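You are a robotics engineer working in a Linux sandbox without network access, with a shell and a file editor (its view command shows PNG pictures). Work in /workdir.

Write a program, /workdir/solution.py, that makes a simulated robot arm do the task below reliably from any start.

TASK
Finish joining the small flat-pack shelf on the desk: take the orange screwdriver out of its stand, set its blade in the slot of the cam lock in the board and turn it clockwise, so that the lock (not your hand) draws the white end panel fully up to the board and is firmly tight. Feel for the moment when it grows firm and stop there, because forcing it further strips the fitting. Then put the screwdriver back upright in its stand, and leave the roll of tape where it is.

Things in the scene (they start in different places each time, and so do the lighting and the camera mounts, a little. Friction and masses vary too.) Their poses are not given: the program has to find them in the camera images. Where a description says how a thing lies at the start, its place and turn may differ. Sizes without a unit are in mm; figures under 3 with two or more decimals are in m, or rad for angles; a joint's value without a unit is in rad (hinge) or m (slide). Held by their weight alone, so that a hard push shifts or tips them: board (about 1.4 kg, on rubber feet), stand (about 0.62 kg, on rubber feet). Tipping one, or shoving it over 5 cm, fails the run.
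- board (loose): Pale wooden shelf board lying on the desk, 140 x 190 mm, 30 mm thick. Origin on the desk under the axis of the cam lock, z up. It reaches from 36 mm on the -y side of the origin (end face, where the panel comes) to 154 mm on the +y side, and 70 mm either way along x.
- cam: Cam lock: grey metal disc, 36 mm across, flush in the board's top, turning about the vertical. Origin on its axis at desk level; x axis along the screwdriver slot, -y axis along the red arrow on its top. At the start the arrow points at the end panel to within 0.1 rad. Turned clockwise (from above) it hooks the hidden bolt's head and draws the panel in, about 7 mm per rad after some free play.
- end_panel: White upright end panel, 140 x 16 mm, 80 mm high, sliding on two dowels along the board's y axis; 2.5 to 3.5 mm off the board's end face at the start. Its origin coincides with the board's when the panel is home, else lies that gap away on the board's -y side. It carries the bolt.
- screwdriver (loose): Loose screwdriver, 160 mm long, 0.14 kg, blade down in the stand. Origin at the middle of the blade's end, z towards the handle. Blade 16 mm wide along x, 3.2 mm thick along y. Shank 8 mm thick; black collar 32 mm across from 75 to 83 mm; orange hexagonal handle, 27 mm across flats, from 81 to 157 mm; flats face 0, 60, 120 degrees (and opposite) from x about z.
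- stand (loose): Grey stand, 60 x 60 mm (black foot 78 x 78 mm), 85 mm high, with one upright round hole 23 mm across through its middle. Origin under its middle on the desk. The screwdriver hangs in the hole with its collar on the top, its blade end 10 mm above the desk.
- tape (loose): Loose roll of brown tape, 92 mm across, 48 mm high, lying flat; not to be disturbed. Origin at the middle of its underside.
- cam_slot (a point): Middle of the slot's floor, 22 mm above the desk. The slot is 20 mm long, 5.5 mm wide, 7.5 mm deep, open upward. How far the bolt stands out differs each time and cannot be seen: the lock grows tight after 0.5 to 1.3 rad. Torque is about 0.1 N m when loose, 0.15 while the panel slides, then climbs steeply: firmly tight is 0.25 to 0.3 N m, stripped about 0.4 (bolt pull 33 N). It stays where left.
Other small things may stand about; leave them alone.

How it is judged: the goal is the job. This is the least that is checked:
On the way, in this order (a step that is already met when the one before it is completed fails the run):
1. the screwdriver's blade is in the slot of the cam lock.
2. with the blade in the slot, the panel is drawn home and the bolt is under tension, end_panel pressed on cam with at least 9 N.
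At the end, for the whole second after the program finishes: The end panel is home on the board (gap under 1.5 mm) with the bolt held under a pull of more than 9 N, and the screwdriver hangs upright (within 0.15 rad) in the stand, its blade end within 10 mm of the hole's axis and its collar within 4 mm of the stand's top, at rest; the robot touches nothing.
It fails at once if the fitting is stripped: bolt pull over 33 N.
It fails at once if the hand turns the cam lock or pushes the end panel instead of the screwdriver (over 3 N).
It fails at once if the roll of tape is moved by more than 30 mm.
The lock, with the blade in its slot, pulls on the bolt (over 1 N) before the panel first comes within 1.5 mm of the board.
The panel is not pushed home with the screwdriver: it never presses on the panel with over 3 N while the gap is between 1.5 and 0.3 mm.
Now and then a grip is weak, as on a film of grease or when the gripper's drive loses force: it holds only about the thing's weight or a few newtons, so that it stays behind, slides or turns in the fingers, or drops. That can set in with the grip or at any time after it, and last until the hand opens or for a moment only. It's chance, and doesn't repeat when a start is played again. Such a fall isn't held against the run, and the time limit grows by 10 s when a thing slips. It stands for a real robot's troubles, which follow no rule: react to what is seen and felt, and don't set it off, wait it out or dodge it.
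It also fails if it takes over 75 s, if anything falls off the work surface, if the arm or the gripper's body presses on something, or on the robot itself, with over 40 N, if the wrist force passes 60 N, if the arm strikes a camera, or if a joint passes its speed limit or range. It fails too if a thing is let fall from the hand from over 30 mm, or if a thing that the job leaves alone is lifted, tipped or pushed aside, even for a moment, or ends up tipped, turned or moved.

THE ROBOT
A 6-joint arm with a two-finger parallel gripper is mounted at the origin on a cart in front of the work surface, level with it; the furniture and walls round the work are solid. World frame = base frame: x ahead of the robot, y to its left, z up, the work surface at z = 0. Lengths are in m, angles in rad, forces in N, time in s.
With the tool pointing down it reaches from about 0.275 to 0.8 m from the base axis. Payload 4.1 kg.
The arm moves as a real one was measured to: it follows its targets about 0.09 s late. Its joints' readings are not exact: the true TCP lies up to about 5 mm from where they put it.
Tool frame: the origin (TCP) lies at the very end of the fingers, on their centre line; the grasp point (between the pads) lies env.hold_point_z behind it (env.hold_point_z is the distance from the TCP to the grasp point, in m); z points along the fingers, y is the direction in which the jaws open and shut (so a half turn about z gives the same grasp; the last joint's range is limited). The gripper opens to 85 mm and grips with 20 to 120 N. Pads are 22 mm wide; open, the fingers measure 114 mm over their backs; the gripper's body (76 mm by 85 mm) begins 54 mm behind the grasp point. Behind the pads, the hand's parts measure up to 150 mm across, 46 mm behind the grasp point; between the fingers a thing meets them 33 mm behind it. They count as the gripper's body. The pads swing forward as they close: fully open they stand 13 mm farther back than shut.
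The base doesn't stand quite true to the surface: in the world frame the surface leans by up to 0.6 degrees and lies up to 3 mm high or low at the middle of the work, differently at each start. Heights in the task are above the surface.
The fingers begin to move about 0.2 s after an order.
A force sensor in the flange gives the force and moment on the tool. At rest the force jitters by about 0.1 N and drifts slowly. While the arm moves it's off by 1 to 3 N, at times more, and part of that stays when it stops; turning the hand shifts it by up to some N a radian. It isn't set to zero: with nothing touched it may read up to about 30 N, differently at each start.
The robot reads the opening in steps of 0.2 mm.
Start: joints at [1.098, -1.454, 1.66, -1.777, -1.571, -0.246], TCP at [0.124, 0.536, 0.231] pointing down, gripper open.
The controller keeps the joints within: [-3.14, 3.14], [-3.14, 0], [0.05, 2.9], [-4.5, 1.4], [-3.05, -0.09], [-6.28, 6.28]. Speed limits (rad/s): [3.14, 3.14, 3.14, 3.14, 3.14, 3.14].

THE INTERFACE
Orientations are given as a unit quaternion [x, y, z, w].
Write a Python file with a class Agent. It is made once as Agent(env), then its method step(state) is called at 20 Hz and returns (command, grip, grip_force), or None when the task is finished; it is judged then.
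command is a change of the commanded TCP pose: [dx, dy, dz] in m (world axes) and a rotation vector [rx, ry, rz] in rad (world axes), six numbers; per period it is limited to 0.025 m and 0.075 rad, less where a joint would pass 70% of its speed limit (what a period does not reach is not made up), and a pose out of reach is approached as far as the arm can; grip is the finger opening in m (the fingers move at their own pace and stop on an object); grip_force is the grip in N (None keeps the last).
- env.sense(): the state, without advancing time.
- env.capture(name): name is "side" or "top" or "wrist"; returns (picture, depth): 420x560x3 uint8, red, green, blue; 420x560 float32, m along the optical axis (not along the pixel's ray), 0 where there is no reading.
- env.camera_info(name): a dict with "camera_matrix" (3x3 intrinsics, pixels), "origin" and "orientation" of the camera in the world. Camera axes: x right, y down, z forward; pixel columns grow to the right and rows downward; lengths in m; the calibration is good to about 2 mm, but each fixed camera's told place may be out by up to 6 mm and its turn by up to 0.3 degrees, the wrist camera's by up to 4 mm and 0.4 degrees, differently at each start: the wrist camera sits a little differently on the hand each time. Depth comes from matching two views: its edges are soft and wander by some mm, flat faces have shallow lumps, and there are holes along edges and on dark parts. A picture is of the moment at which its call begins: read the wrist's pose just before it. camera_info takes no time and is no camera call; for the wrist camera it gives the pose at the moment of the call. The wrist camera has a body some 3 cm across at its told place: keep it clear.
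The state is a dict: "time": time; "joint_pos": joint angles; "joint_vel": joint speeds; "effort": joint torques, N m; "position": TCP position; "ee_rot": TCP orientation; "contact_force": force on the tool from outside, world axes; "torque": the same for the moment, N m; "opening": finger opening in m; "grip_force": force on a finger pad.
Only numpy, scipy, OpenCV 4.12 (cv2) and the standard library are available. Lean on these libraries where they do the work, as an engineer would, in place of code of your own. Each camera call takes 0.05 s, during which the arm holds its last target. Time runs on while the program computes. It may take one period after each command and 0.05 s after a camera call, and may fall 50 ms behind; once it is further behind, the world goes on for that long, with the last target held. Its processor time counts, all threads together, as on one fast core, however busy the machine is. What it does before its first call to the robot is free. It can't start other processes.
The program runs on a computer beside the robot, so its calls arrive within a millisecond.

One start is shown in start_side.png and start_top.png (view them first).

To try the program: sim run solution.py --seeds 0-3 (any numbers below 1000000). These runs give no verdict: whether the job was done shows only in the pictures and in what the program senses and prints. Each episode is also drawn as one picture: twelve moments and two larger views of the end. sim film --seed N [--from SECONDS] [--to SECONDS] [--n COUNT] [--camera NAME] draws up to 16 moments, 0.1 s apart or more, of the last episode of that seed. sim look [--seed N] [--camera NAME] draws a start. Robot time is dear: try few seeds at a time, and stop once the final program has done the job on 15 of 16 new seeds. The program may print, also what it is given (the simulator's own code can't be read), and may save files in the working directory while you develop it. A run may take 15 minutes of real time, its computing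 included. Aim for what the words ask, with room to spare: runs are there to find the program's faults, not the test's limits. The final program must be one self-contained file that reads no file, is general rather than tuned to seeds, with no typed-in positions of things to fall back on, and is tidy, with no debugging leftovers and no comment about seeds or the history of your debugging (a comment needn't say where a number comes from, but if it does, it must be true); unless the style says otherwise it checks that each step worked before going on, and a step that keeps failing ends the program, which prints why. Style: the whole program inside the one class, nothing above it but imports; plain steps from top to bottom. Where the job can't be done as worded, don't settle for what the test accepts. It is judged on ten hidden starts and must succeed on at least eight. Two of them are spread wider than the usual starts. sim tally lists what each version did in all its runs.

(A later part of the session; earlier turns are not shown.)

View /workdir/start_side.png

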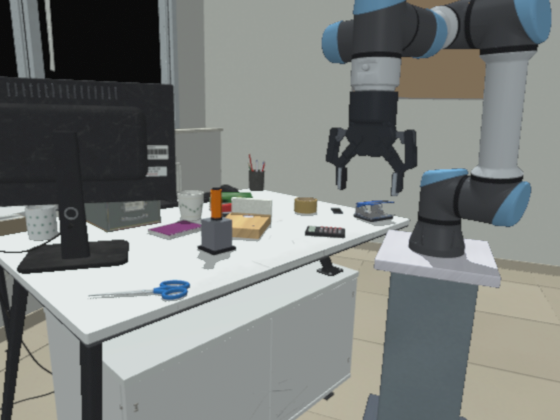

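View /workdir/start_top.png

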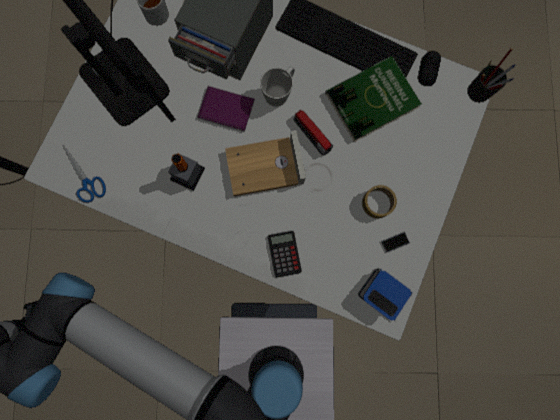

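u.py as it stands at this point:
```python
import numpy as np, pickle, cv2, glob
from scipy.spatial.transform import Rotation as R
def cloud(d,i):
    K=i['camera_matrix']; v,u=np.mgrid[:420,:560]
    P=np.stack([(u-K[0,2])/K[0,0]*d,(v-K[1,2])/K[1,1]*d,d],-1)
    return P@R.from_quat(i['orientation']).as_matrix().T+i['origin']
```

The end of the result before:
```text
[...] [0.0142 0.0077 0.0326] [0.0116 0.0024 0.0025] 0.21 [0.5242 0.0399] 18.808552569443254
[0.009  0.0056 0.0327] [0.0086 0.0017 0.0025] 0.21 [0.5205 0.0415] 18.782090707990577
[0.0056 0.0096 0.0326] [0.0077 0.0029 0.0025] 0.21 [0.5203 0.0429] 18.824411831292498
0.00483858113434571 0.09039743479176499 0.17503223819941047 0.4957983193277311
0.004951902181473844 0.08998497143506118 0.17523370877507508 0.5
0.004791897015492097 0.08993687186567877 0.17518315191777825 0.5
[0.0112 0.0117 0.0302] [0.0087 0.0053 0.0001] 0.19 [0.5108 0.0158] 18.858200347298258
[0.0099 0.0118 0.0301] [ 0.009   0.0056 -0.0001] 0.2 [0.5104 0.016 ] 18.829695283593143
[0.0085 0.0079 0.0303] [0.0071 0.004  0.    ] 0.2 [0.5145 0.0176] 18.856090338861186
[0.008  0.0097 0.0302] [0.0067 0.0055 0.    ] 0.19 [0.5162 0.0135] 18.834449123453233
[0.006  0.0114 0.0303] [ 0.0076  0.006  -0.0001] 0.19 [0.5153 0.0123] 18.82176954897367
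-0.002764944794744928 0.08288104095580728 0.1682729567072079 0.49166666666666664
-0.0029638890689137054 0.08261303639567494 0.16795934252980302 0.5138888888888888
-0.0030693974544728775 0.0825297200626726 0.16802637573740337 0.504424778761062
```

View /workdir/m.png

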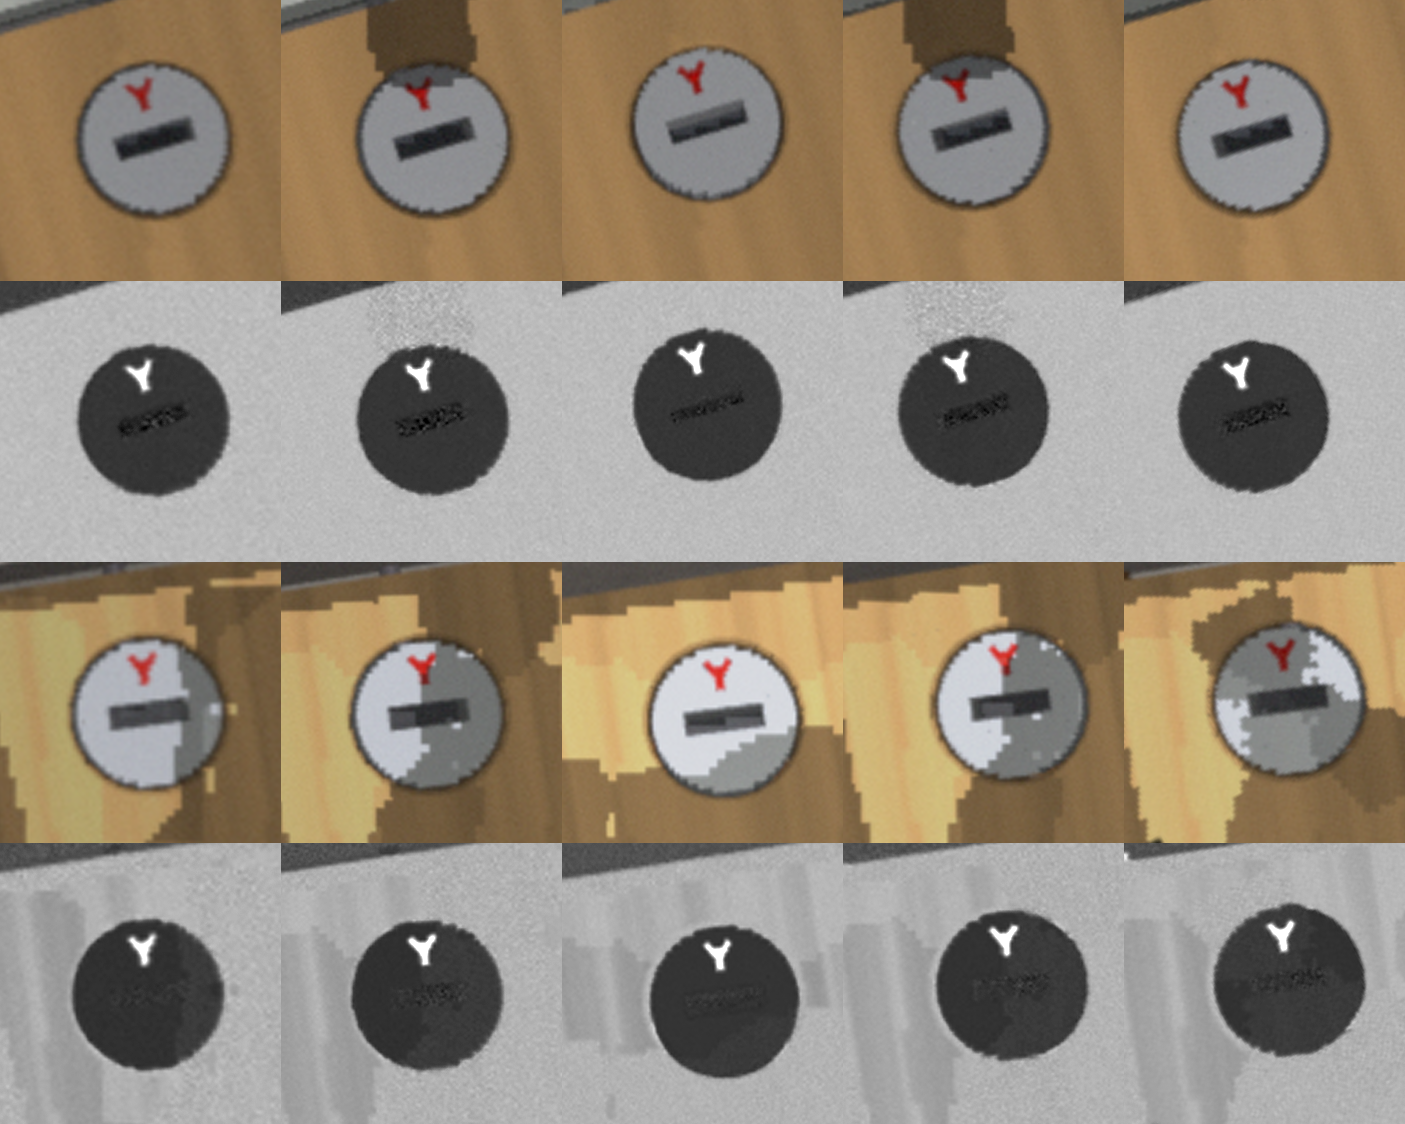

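```bash
cd /workdir; cat > a.py <<'E'
from u import *
from scipy import ndimage, optimize
rows=[]
for f,c0 in zip(sorted(glob.glob('d/q*.pkl')),[[.535,.31],[.534,-.378]]):
    sh,log=pickle.load(open(f,'rb')); row=[]
    for n,im,d,i,st in sh[2:5]:
        P=cloud(d,i); F=im.astype(float); w=(F[...,0]-F[...,2])/(F.sum(-1)+30)
        near=(d>0)&(np.linalg.norm(P[...,:2]-c0,axis=-1)<.06)
        z=P[...,2]; top=np.median(z[near&(abs(z-.085)<.012)])
        m=w>.25; L,_=ndimage.label(m,np.ones((3,3))); m=L==np.bincount(L[m&near&(z>.1)]).argmax()
        px=np.argwhere(m)[:,::-1]; a=np.linspace(0,2*np.pi,72,endpoint=False); D=np.c_[np.cos(a),np.sin(a)]
        h=(px@D.T).max(0)
        def proj(x):
            t=x[2]+np.pi/6+np.arange(6)*np.pi/3; V=np.array([[x[0]+.01559*np.cos(q),x[1]+.01559*np.sin(q),top+zz] for zz in (.008,.082) for q in t])
            q=(V-i['origin'])@R.from_quat(i['orientation']).as_matrix()@i['camera_matrix'].T; return q[:,:2]/q[:,2:]
        s=[optimize.least_squares(lambda x:(proj(x)@D.T).max(0)+x[3]-h,[*c0,t,0],x_scale=[.001,.001,.1,1]) for t in (0,.35,.7)]
        print([(np.round(r.x[2]%(np.pi/3),2),round(r.cost,1)) for r in s]); r=min(s,key=lambda r:r.cost)
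        k=near&(z>top-.004); print(r.x.round(4),top, cv2.minAreaRect((P[k&(z<top+.004)][:,:2]*1000).astype('f4')))
        c=px.mean(0).astype(int); v=np.where(m[...,None],im,im)[c[1]-70:c[1]+70,c[0]-70:c[0]+70,::-1]; v=cv2.resize(v,None,fx=4,fy=4,interpolation=0)
        for p in proj(r.x): cv2.circle(v,tuple(((p-c+70.5)*4).astype(int)),2,(0,255,0),-1)
        row.append(v)
    rows.append(np.hstack(row))
cv2.imwrite('m.png',np.vstack(rows))
E
python3 a.py
```

View /workdir/m.png

```text
[(np.float64(0.96), np.float64(206.9)), (np.float64(0.33), np.float64(247.8)), (np.float64(0.91), np.float64(208.2))]
[ 0.5404  0.3219 -0.092  -3.1495] 0.09035297331126435 ((544.2489013671875, 322.3504638671875), (61.526405334472656, 60.66383743286133), 65.64373779296875)
[(np.float64(1.03), np.float64(237.8)), (np.float64(0.96), np.float64(232.3)), (np.float64(0.96), np.float64(232.3))]
[ 0.5402  0.3215 -0.0906 -3.6034] 0.08995374018320237 ((543.8886108398438, 322.21392822265625), (59.542686462402344, 60.65252685546875), 64.7068862915039)
[(np.float64(0.95), np.float64(368.4)), (np.float64(0.95), np.float64(368.4)), (np.float64(0.95), np.float64(368.4))]
[ 0.5398  0.3215  0.9485 -4.0872] 0.08989409902904374 ((552.2053833007812, 319.4017028808594), (62.021018981933594, 80.282470703125), 66.66361999511719)
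[(np.float64(0.25), np.float64(72.0)), (np.float64(0.31), np.float64(72.5)), (np.float64(0.31), np.float64(72.5))]
[ 0.5447 -0.3891  0.2546 -1.7183] 0.0828380717769161 ((549.3760986328125, -388.78521728515625), (64.57112121582031, 66.21665954589844), 62.71253204345703)
[(np.float64(0.19), np.float64(143.7)), (np.float64(0.25), np.float64(143.8)), (np.float64(0.25), np.float64(143.8))]
[ 0.5432 -0.3894  0.1924 -2.9797] 0.08258112716932284 ((546.49365234375, -388.4758605957031), (59.641334533691406, 61.031982421875), 63.45564270019531)
[(np.float64(0.22), np.float64(232.7)), (np.float64(0.26), np.float64(232.3)), (np.float64(0.26), np.float64(232.3))]
[ 0.5431 -0.3893  0.2573 -3.4567] 0.08248941909009824 ((546.6930541992188, -388.736328125), (60.12382125854492, 61.93381118774414), 64.06150817871094)
```

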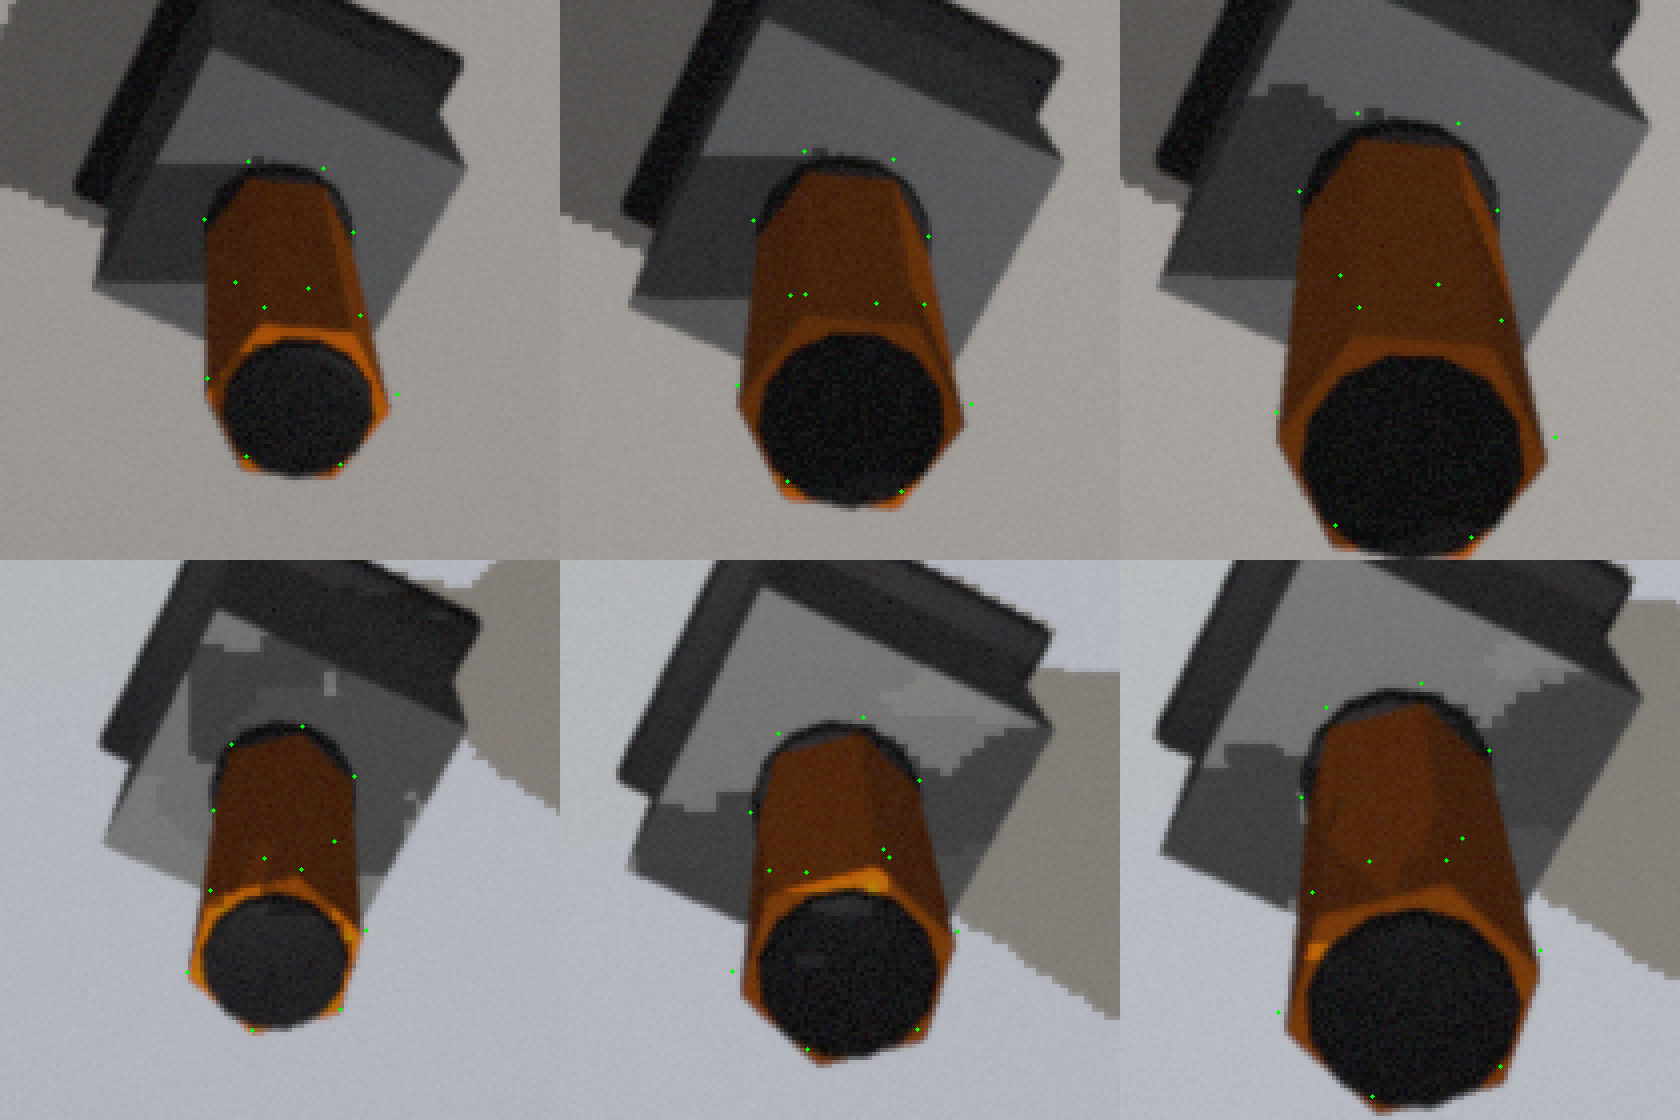

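```bash
cd /workdir; cat > head.py <<'E'
from types import SimpleNamespace

import cv2
import numpy as np
from scipy import ndimage, optimize
from scipy.spatial.transform import Rotation


class Agent:
    DT = 0.05
    def __init__(self, env):
        self.env = env
        self.grip, self.force = 0.085, 60.0
        self.camera_shift = np.zeros(3)
        self.plan = self.job()

    def step(self, state):
        self.state = state
        try:
            return next(self.plan), self.grip, self.force
        except StopIteration:
            return None
        except RuntimeError as why:
            print("Giving up:", why)
            return None

    @staticmethod
    def hand(yaw, pitch=0.0):
        return Rotation.from_euler("ZXY", [yaw, np.pi, pitch])

    @staticmethod
    def nearest(angle, wanted, period):
        return angle + period * np.round((wanted - angle) / period)

    def order(self, pos, yaw, pitch=0.0):
        turn = self.hand(yaw, pitch) * self.hand(self.yaw, self.pitch).inv()
        command = np.r_[pos - self.pos, turn.as_rotvec()]
        self.pos, self.yaw, self.pitch = np.array(pos), yaw, pitch
        return command

    def wait(self, seconds):
        for _ in range(round(seconds / self.DT)):
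            yield np.zeros(6)

    def move(self, pos, yaw=None, pitch=0.0, speed=0.3, settle=0.3):
        start = np.r_[self.pos, self.yaw, self.pitch]
        way = np.r_[pos, self.yaw if yaw is None else yaw, pitch] - start
        seconds = 1.5 * max(np.linalg.norm(way[:3]) / speed, np.linalg.norm(way[3:]) / 1.4)
        for t in np.linspace(0, 1, int(seconds / self.DT) + 5)[1:]:
            pose = start + way * t * t * (3 - 2 * t)
            yield self.order(pose[:3], *pose[3:])
        yield from self.wait(settle)

    def look(self, name="wrist"):
        state, info = self.env.sense(), self.env.camera_info(name)
        picture, depth = self.env.capture(name)
        hand = Rotation.from_quat(state["ee_rot"])
        origin = info["origin"] + (hand.apply(self.camera_shift) if name == "wrist" else 0)
        matrix = info["camera_matrix"] @ Rotation.from_quat(info["orientation"]).as_matrix().T
        rows, cols = np.indices(depth.shape)
        rays = np.dstack([cols, rows, np.ones_like(cols)]) @ np.linalg.inv(matrix).T
        points = origin + rays * np.where(depth > 0, depth, np.nan)[..., None]
        rgb = picture.astype(np.float32)
        total = rgb.sum(2) + 30
        return SimpleNamespace(rgb=rgb, points=points, z=points[..., 2], origin=origin, matrix=matrix, hand=hand, tcp=state["position"],
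                               warm=(rgb[..., 0] - rgb[..., 2]) / total, red=(rgb[..., 0] - rgb[..., 1]) / total)

    @staticmethod
    def project(view, points):
        q = (points - view.origin) @ view.matrix.T
        return q[..., :2] / q[..., 2:]

    def sample(self, view, image, points):
        pixels = self.project(view, points).astype(np.float32)
        return cv2.remap(image, pixels, None, cv2.INTER_LINEAR)

    @staticmethod
    def within(view, centre, radius, low, high):
        return (np.linalg.norm(view.points[..., :2] - centre[:2], axis=2) < radius) & (view.z > low) & (view.z < high)

    @staticmethod
    def largest(mask, what, least):
        labels, count = ndimage.label(mask)
        sizes = np.bincount(labels.ravel())[1:]
        if count == 0 or sizes.max() < least:
            raise RuntimeError(f"cannot see {what}")
        return labels == 1 + sizes.argmax()

    def survey(self):
        view = self.look("top")
        warm, red = (cv2.blur(image, (3, 3)) for image in (view.warm, view.red))
        wood = ndimage.binary_closing((warm > 0.1) & (red < 0.18) & (view.z > 0.01) & (view.z < 0.052))
        board = self.largest(ndimage.binary_opening(wood, iterations=2), "the board", 1500)
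        cam = self.largest(ndimage.binary_fill_holes(board) & ~board, "the cam lock", 40)
        orange = (view.warm > 0.2) & (view.red > 0.1) & self.within(view, np.zeros(2), 0.85, 0.09, 0.19)
        handle = self.largest(ndimage.binary_dilation(orange, iterations=2), "the screwdriver", 40) & orange
        return np.nanmedian(view.points[cam], 0), np.nanmedian(view.points[board], 0), np.median(view.points[handle], 0)

    def find_cam(self, view, guess):
        wood = (view.warm > 0.1) & self.within(view, guess, 0.045, guess[2] - 0.018, guess[2] + 0.018)
        if wood.sum() < 500:
            raise RuntimeError("cannot see the board round the cam lock")
        steps = np.arange(-160, 161) * 0.00025
        grid = np.dstack([*np.meshgrid(guess[0] + steps, guess[1] + steps), np.full((321, 321), np.median(view.z[wood]))])
        grey = self.sample(view, view.warm, grid) < np.median(view.warm[wood]) / 2
        labels, _ = ndimage.label(ndimage.binary_fill_holes(grey))
        disc = labels == np.bincount(labels[130:190, 130:190].ravel(), minlength=2)[1:].argmax() + 1
        arrow = disc & (self.sample(view, view.red, grid) > 0.15)
        if not 0.017 < np.sqrt(disc.sum() / np.pi) * 0.00025 < 0.0205 or arrow.sum() < 50:
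            raise RuntimeError("cannot make out the cam lock")
        centre = grid[disc].mean(0)
        way = grid[arrow].mean(0) - centre
        return centre, np.arctan2(way[1], way[0]) + np.pi / 2

    def find_handle(self, view, guess):
        flat = self.within(view, guess, 0.06, 0.073, 0.097)
        orange = (view.warm > 0.28) & (view.red > 0.13)
        body = self.largest(orange & self.within(view, guess, 0.05, 0.09, 0.18), "the handle", 200)
        top = np.median(view.z[flat])
        orange &= ndimage.distance_transform_edt(~body) < 40
        orange &= cv2.blur(orange.astype(np.float32), (3, 3)) > 0.3
        angles = np.linspace(0, 2 * np.pi, 72, endpoint=False)
        ways = np.array([np.cos(angles), np.sin(angles)])
        outline = (np.argwhere(orange)[:, ::-1] @ ways).max(0)

        def misfit(x):
            corners = x[2] + np.pi / 6 + np.arange(12) * np.pi / 3
            prism = np.c_[x[0] + 0.0156 * np.cos(corners), x[1] + 0.0156 * np.sin(corners), top + np.repeat([0.008, 0.082], 6)]
            return (self.project(view, prism) @ ways).max(0) + x[3] - outline

        start = np.nanmedian(view.points[body], 0)[:2]
        fit = min((optimize.least_squares(misfit, [*start, turn, 0], x_scale=[0.001, 0.001, 0.1, 1], loss="soft_l1")
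                   for turn in (0, 0.35, 0.7)), key=lambda fit: fit.cost)
        print('handle', fit.x, fit.cost, top)
        return np.r_[fit.x[:2], top], fit.x[2]
E
cat > job1.py <<'E'

    def job(self):
        self.pos = self.state["position"].copy()
        axis = Rotation.from_quat(self.state["ee_rot"]).apply([1, 0, 0])
        self.yaw, self.pitch = np.arctan2(axis[1], axis[0]), 0.0
        cam, board, stand = self.survey()
        yield from self.move([.35,.25,.26], np.pi/2, settle=0)
        seen=[]
        for yaw in (np.pi/2,np.pi):
            yield from self.move([cam[0],cam[1],.16], yaw)
            v=self.look(); seen.append((*self.find_cam(v,cam),v.hand.as_matrix()[:2,:2])); print(seen[-1][:2])
        (a,aa,A),(b,ba,B)=seen
        self.camera_shift[:2]=np.linalg.solve(A-B,(b-a)[:2]); cam=b+v.hand.apply(self.camera_shift); print(self.camera_shift,cam)
        yield from self.move([cam[0],cam[1],.22],settle=0)
        home=self.nearest(np.arctan2(stand[1],stand[0])+np.pi,np.pi,2*np.pi)
        yield from self.move([stand[0],stand[1],.22], home)
        stand,turn=self.find_handle(self.look(),stand)
        yaw=self.nearest(turn+np.pi/2,home,np.pi/3)
        yield from self.move(stand+[0,0,.11], yaw)
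        stand,turn=self.find_handle(self.look(),stand)
        yaw=self.nearest(turn+np.pi/2,yaw,np.pi/3)
        self.grip=.05
        yield from self.move(stand+[0,0,.043], yaw,speed=.15); self.look()
        self.grip=0
        yield from self.wait(1); self.look()
        yield from self.move(stand+[0,0,.043+.1],speed=.15); self.look()
        yield from self.move(self.pos+self.hand(yaw).apply([-.03,0,0])); self.look()
        yield from self.move([board[0],board[1],self.pos[2]])
        self.look()
        yield from self.move([board[0],board[1],cam[2]+.118+.02]); self.look()
        yield from self.move([cam[0],cam[1],cam[2]+.118+.006]); self.look()
E
cat > rec.py <<'E'


import pickle, time, os
class Env:
    def __init__(s, env, owner): s.e=env; s.o=owner; s.hold_point_z=env.hold_point_z
    def sense(s): s.st=s.e.sense(); return s.st
    def camera_info(s,n): s.i=s.e.camera_info(n); return s.i
    def capture(s,n):
        im,d=s.e.capture(n); s.o.shots.append((n,im,d,s.i,s.st,s.o.camera_shift.copy())); return im,d
Base=Agent
class Agent(Base):
    def __init__(s, env):
        s.shots=[]; s.log=[]; Base.__init__(s,Env(env,s))
    def step(s, st):
        g=s.plan; names=[]
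        while g is not None and getattr(g,'gi_frame',None): names.append(g.gi_code.co_name); g=g.gi_yieldfrom
        s.log.append(dict(st,at='/'.join(names[1:])))
        try: r=Base.step(s,st)
        except Exception:
            import traceback; print(traceback.format_exc()); r=None
        if r is None or st['time']>84:
            f=f'd/r{int(time.time()*1000)%10**8}.pkl'; pickle.dump((s.shots,s.log),open(f,'wb')); print('log',f); return None
        return r
E
cat head.py job1.py rec.py > dev.py; sim run dev.py --seeds 1-4
cat > a.py <<'E'
from u import *
rows=[]
for f in sorted(glob.glob('d/r*.pkl')):
    sh,log=pickle.load(open(f,'rb')); print(f)
    rows.append(np.hstack([cv2.resize(s[1][130:330,240:370,::-1],None,fx=2.2,fy=2.2,interpolation=cv2.INTER_CUBIC) for s in sh[-6:]]))
    print([(round(l['time'],2),round(l['opening']*1000,1),round(l['grip_force'])) for l in log if l['opening']<.049][:400:8])
cv2.imwrite('m.png',np.vstack(rows))
E
python3 a.py
```

View /workdir/m.png

```text
seed 1: ran (19.05 s)
  peaks (forces smoothed over 0.04 s; joint_speed as a share of its limit): {'wrist_N': 2.92, 'joint_speed': 0.4}
  printed:
    (array([ 0.54291864, -0.03262643,  0.03326109]), np.float64(0.34489388608106175))
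    (array([ 0.54723366, -0.03392357,  0.03322465]), np.float64(0.39810681771913536))
    [0.00150899 0.00280605 0.        ] [ 0.54572472 -0.0311175   0.03322463]
    handle [ 0.50813133  0.28034153 -0.13468691 -1.93594729] 7.945770621897702 0.08860009367304755
    handle [ 0.50778639  0.28014863 -0.13522611 -2.11511165] 4.927523215314531 0.0884195102887908
    log d/r17970065.pkl
seed 2: ran (18.3 s)
  peaks (forces smoothed over 0.04 s; joint_speed as a share of its limit): {'wrist_N': 2.67, 'joint_speed': 0.4}
  printed:
    (array([0.52434804, 0.03997025, 0.03295979]), np.float64(-0.2769275911603928))
    (array([0.52581277, 0.04365112, 0.03288514]), np.float64(-0.25368721442126363))
    [ 0.00257277 -0.00110812  0.        ] [0.52323998 0.04254304 0.03288511]
    handle [ 0.54058092  0.32045461 -0.08936628 -1.48554924] 2.4057965799126473 0.09004901333970505
    handle [ 0.5405621   0.32044052 -0.08552884 -1.62715611] 5.538144269063979 0.08991279694641147
    log d/r17966693.pkl
seed 3: ran (19.35 s)
  peaks (forces smoothed over 0.04 s; joint_speed as a share of its limit): {'wrist_N': 2.37, 'joint_speed': 0.4}
  printed:
    (array([0.50533715, 0.05435958, 0.03161851]), np.float64(0.05181152102055164))
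    (array([0.50538934, 0.0539399 , 0.03147178]), np.float64(0.1204323613550704))
    [-0.00018374  0.00023593  0.        ] [0.50557308 0.05417583 0.03147178]
    handle [ 0.46467236  0.43259729  0.06156996 -1.71343417] 14.116361626925443 0.0876331623743169
    handle [ 0.46458129  0.43266962  0.06832147 -1.70448777] 9.386406380019022 0.08757799871841951
    log d/r17968564.pkl
seed 4: ran (18.5 s, 0.1 s of it while the program computed)
  peaks (forces smoothed over 0.04 s; joint_speed as a share of its limit): {'wrist_N': 3.14, 'joint_speed': 0.4}
  printed:
    (array([0.59841564, 0.02240688, 0.03201462]), np.float64(-0.31240221238354415))
    (array([0.59790077, 0.02180649, 0.03198654]), np.float64(-0.2822600506877124))
    [-5.57629059e-04  4.27716505e-05  0.00000000e+00] [0.5984584  0.02184925 0.03198654]
    handle [ 0.56288442  0.27226129  1.07213182 -3.03213547] 67.01232747250793 0.08692838024926569
    handle [ 0.56095772  0.26970155  0.09500244 -4.83328231] 133.47448757151903 0.08682743521723196
    log d/r17975001.pkl
seed 1 drawn, picture: /workdir/pics/film_9_1.png
seed 2 drawn, picture: /workdir/pics/film_9_2.png
seed 3 drawn, picture: /workdir/pics/film_9_3.png
seed 4 drawn, picture: /workdir/pics/film_9_4.png
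4 run
d/r17966693.pkl
[(10.65, 44.2, 0), (11.05, 26.3, 59), (11.5, 26.3, 59), (11.9, 26.3, 59), (12.3, 26.3, 59), (12.7, 26.3, 59), (13.15, 26.3, 59), (13.55, 26.3, 59), (14.0, 26.3, 59), (14.4, 26.3, 59), (14.8, 26.3, 59), (15.2, 26.3, 59), (15.65, 26.3, 59), (16.05, 26.3, 59), (16.5, 26.3, 59), (16.9, 26.3, 59)]
d/r17968564.pkl
[(11.15, 44.2, 0), (11.55, 26.3, 59), (12.0, 26.3, 59), (12.4, 26.3, 59), (12.8, 26.3, 59), (13.2, 26.3, 59), (13.65, 26.3, 59), (14.05, 26.3, 59), (14.5, 26.3, 59), (14.9, 26.3, 59), (15.3, 26.3, 59), (15.7, 26.3, 59), (16.1, 26.3, 59), (16.55, 26.3, 59), (16.95, 26.3, 59), (17.4, 26.3, 59), (17.8, 26.3, 59)]
d/r17970065.pkl
[(11.2, 44.2, 0), (11.6, 26.3, 59), (12.05, 26.3, 59), (12.45, 26.3, 59), (12.85, 26.3, 59), (13.25, 26.3, 59), (13.7, 26.3, 59), (14.1, 26.3, 59), (14.55, 26.3, 59), (14.95, 26.3, 59), (15.35, 26.3, 59), (15.75, 26.3, 59), (16.2, 26.3, 59), (16.6, 26.3, 59), (17.05, 26.3, 59), (17.45, 26.3, 59)]
d/r17975001.pkl
[(10.95, 44.2, 0), (11.35, 26.5, 59), (11.8, 26.5, 59), (12.2, 26.5, 59), (12.6, 26.5, 59), (13.0, 26.5, 59), (13.45, 26.5, 59), (13.85, 26.5, 59), (14.3, 26.5, 59), (14.7, 26.5, 59), (15.1, 26.5, 59), (15.5, 26.5, 59), (15.95, 26.5, 59), (16.4, 26.5, 59), (16.8, 26.5, 59)]
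```

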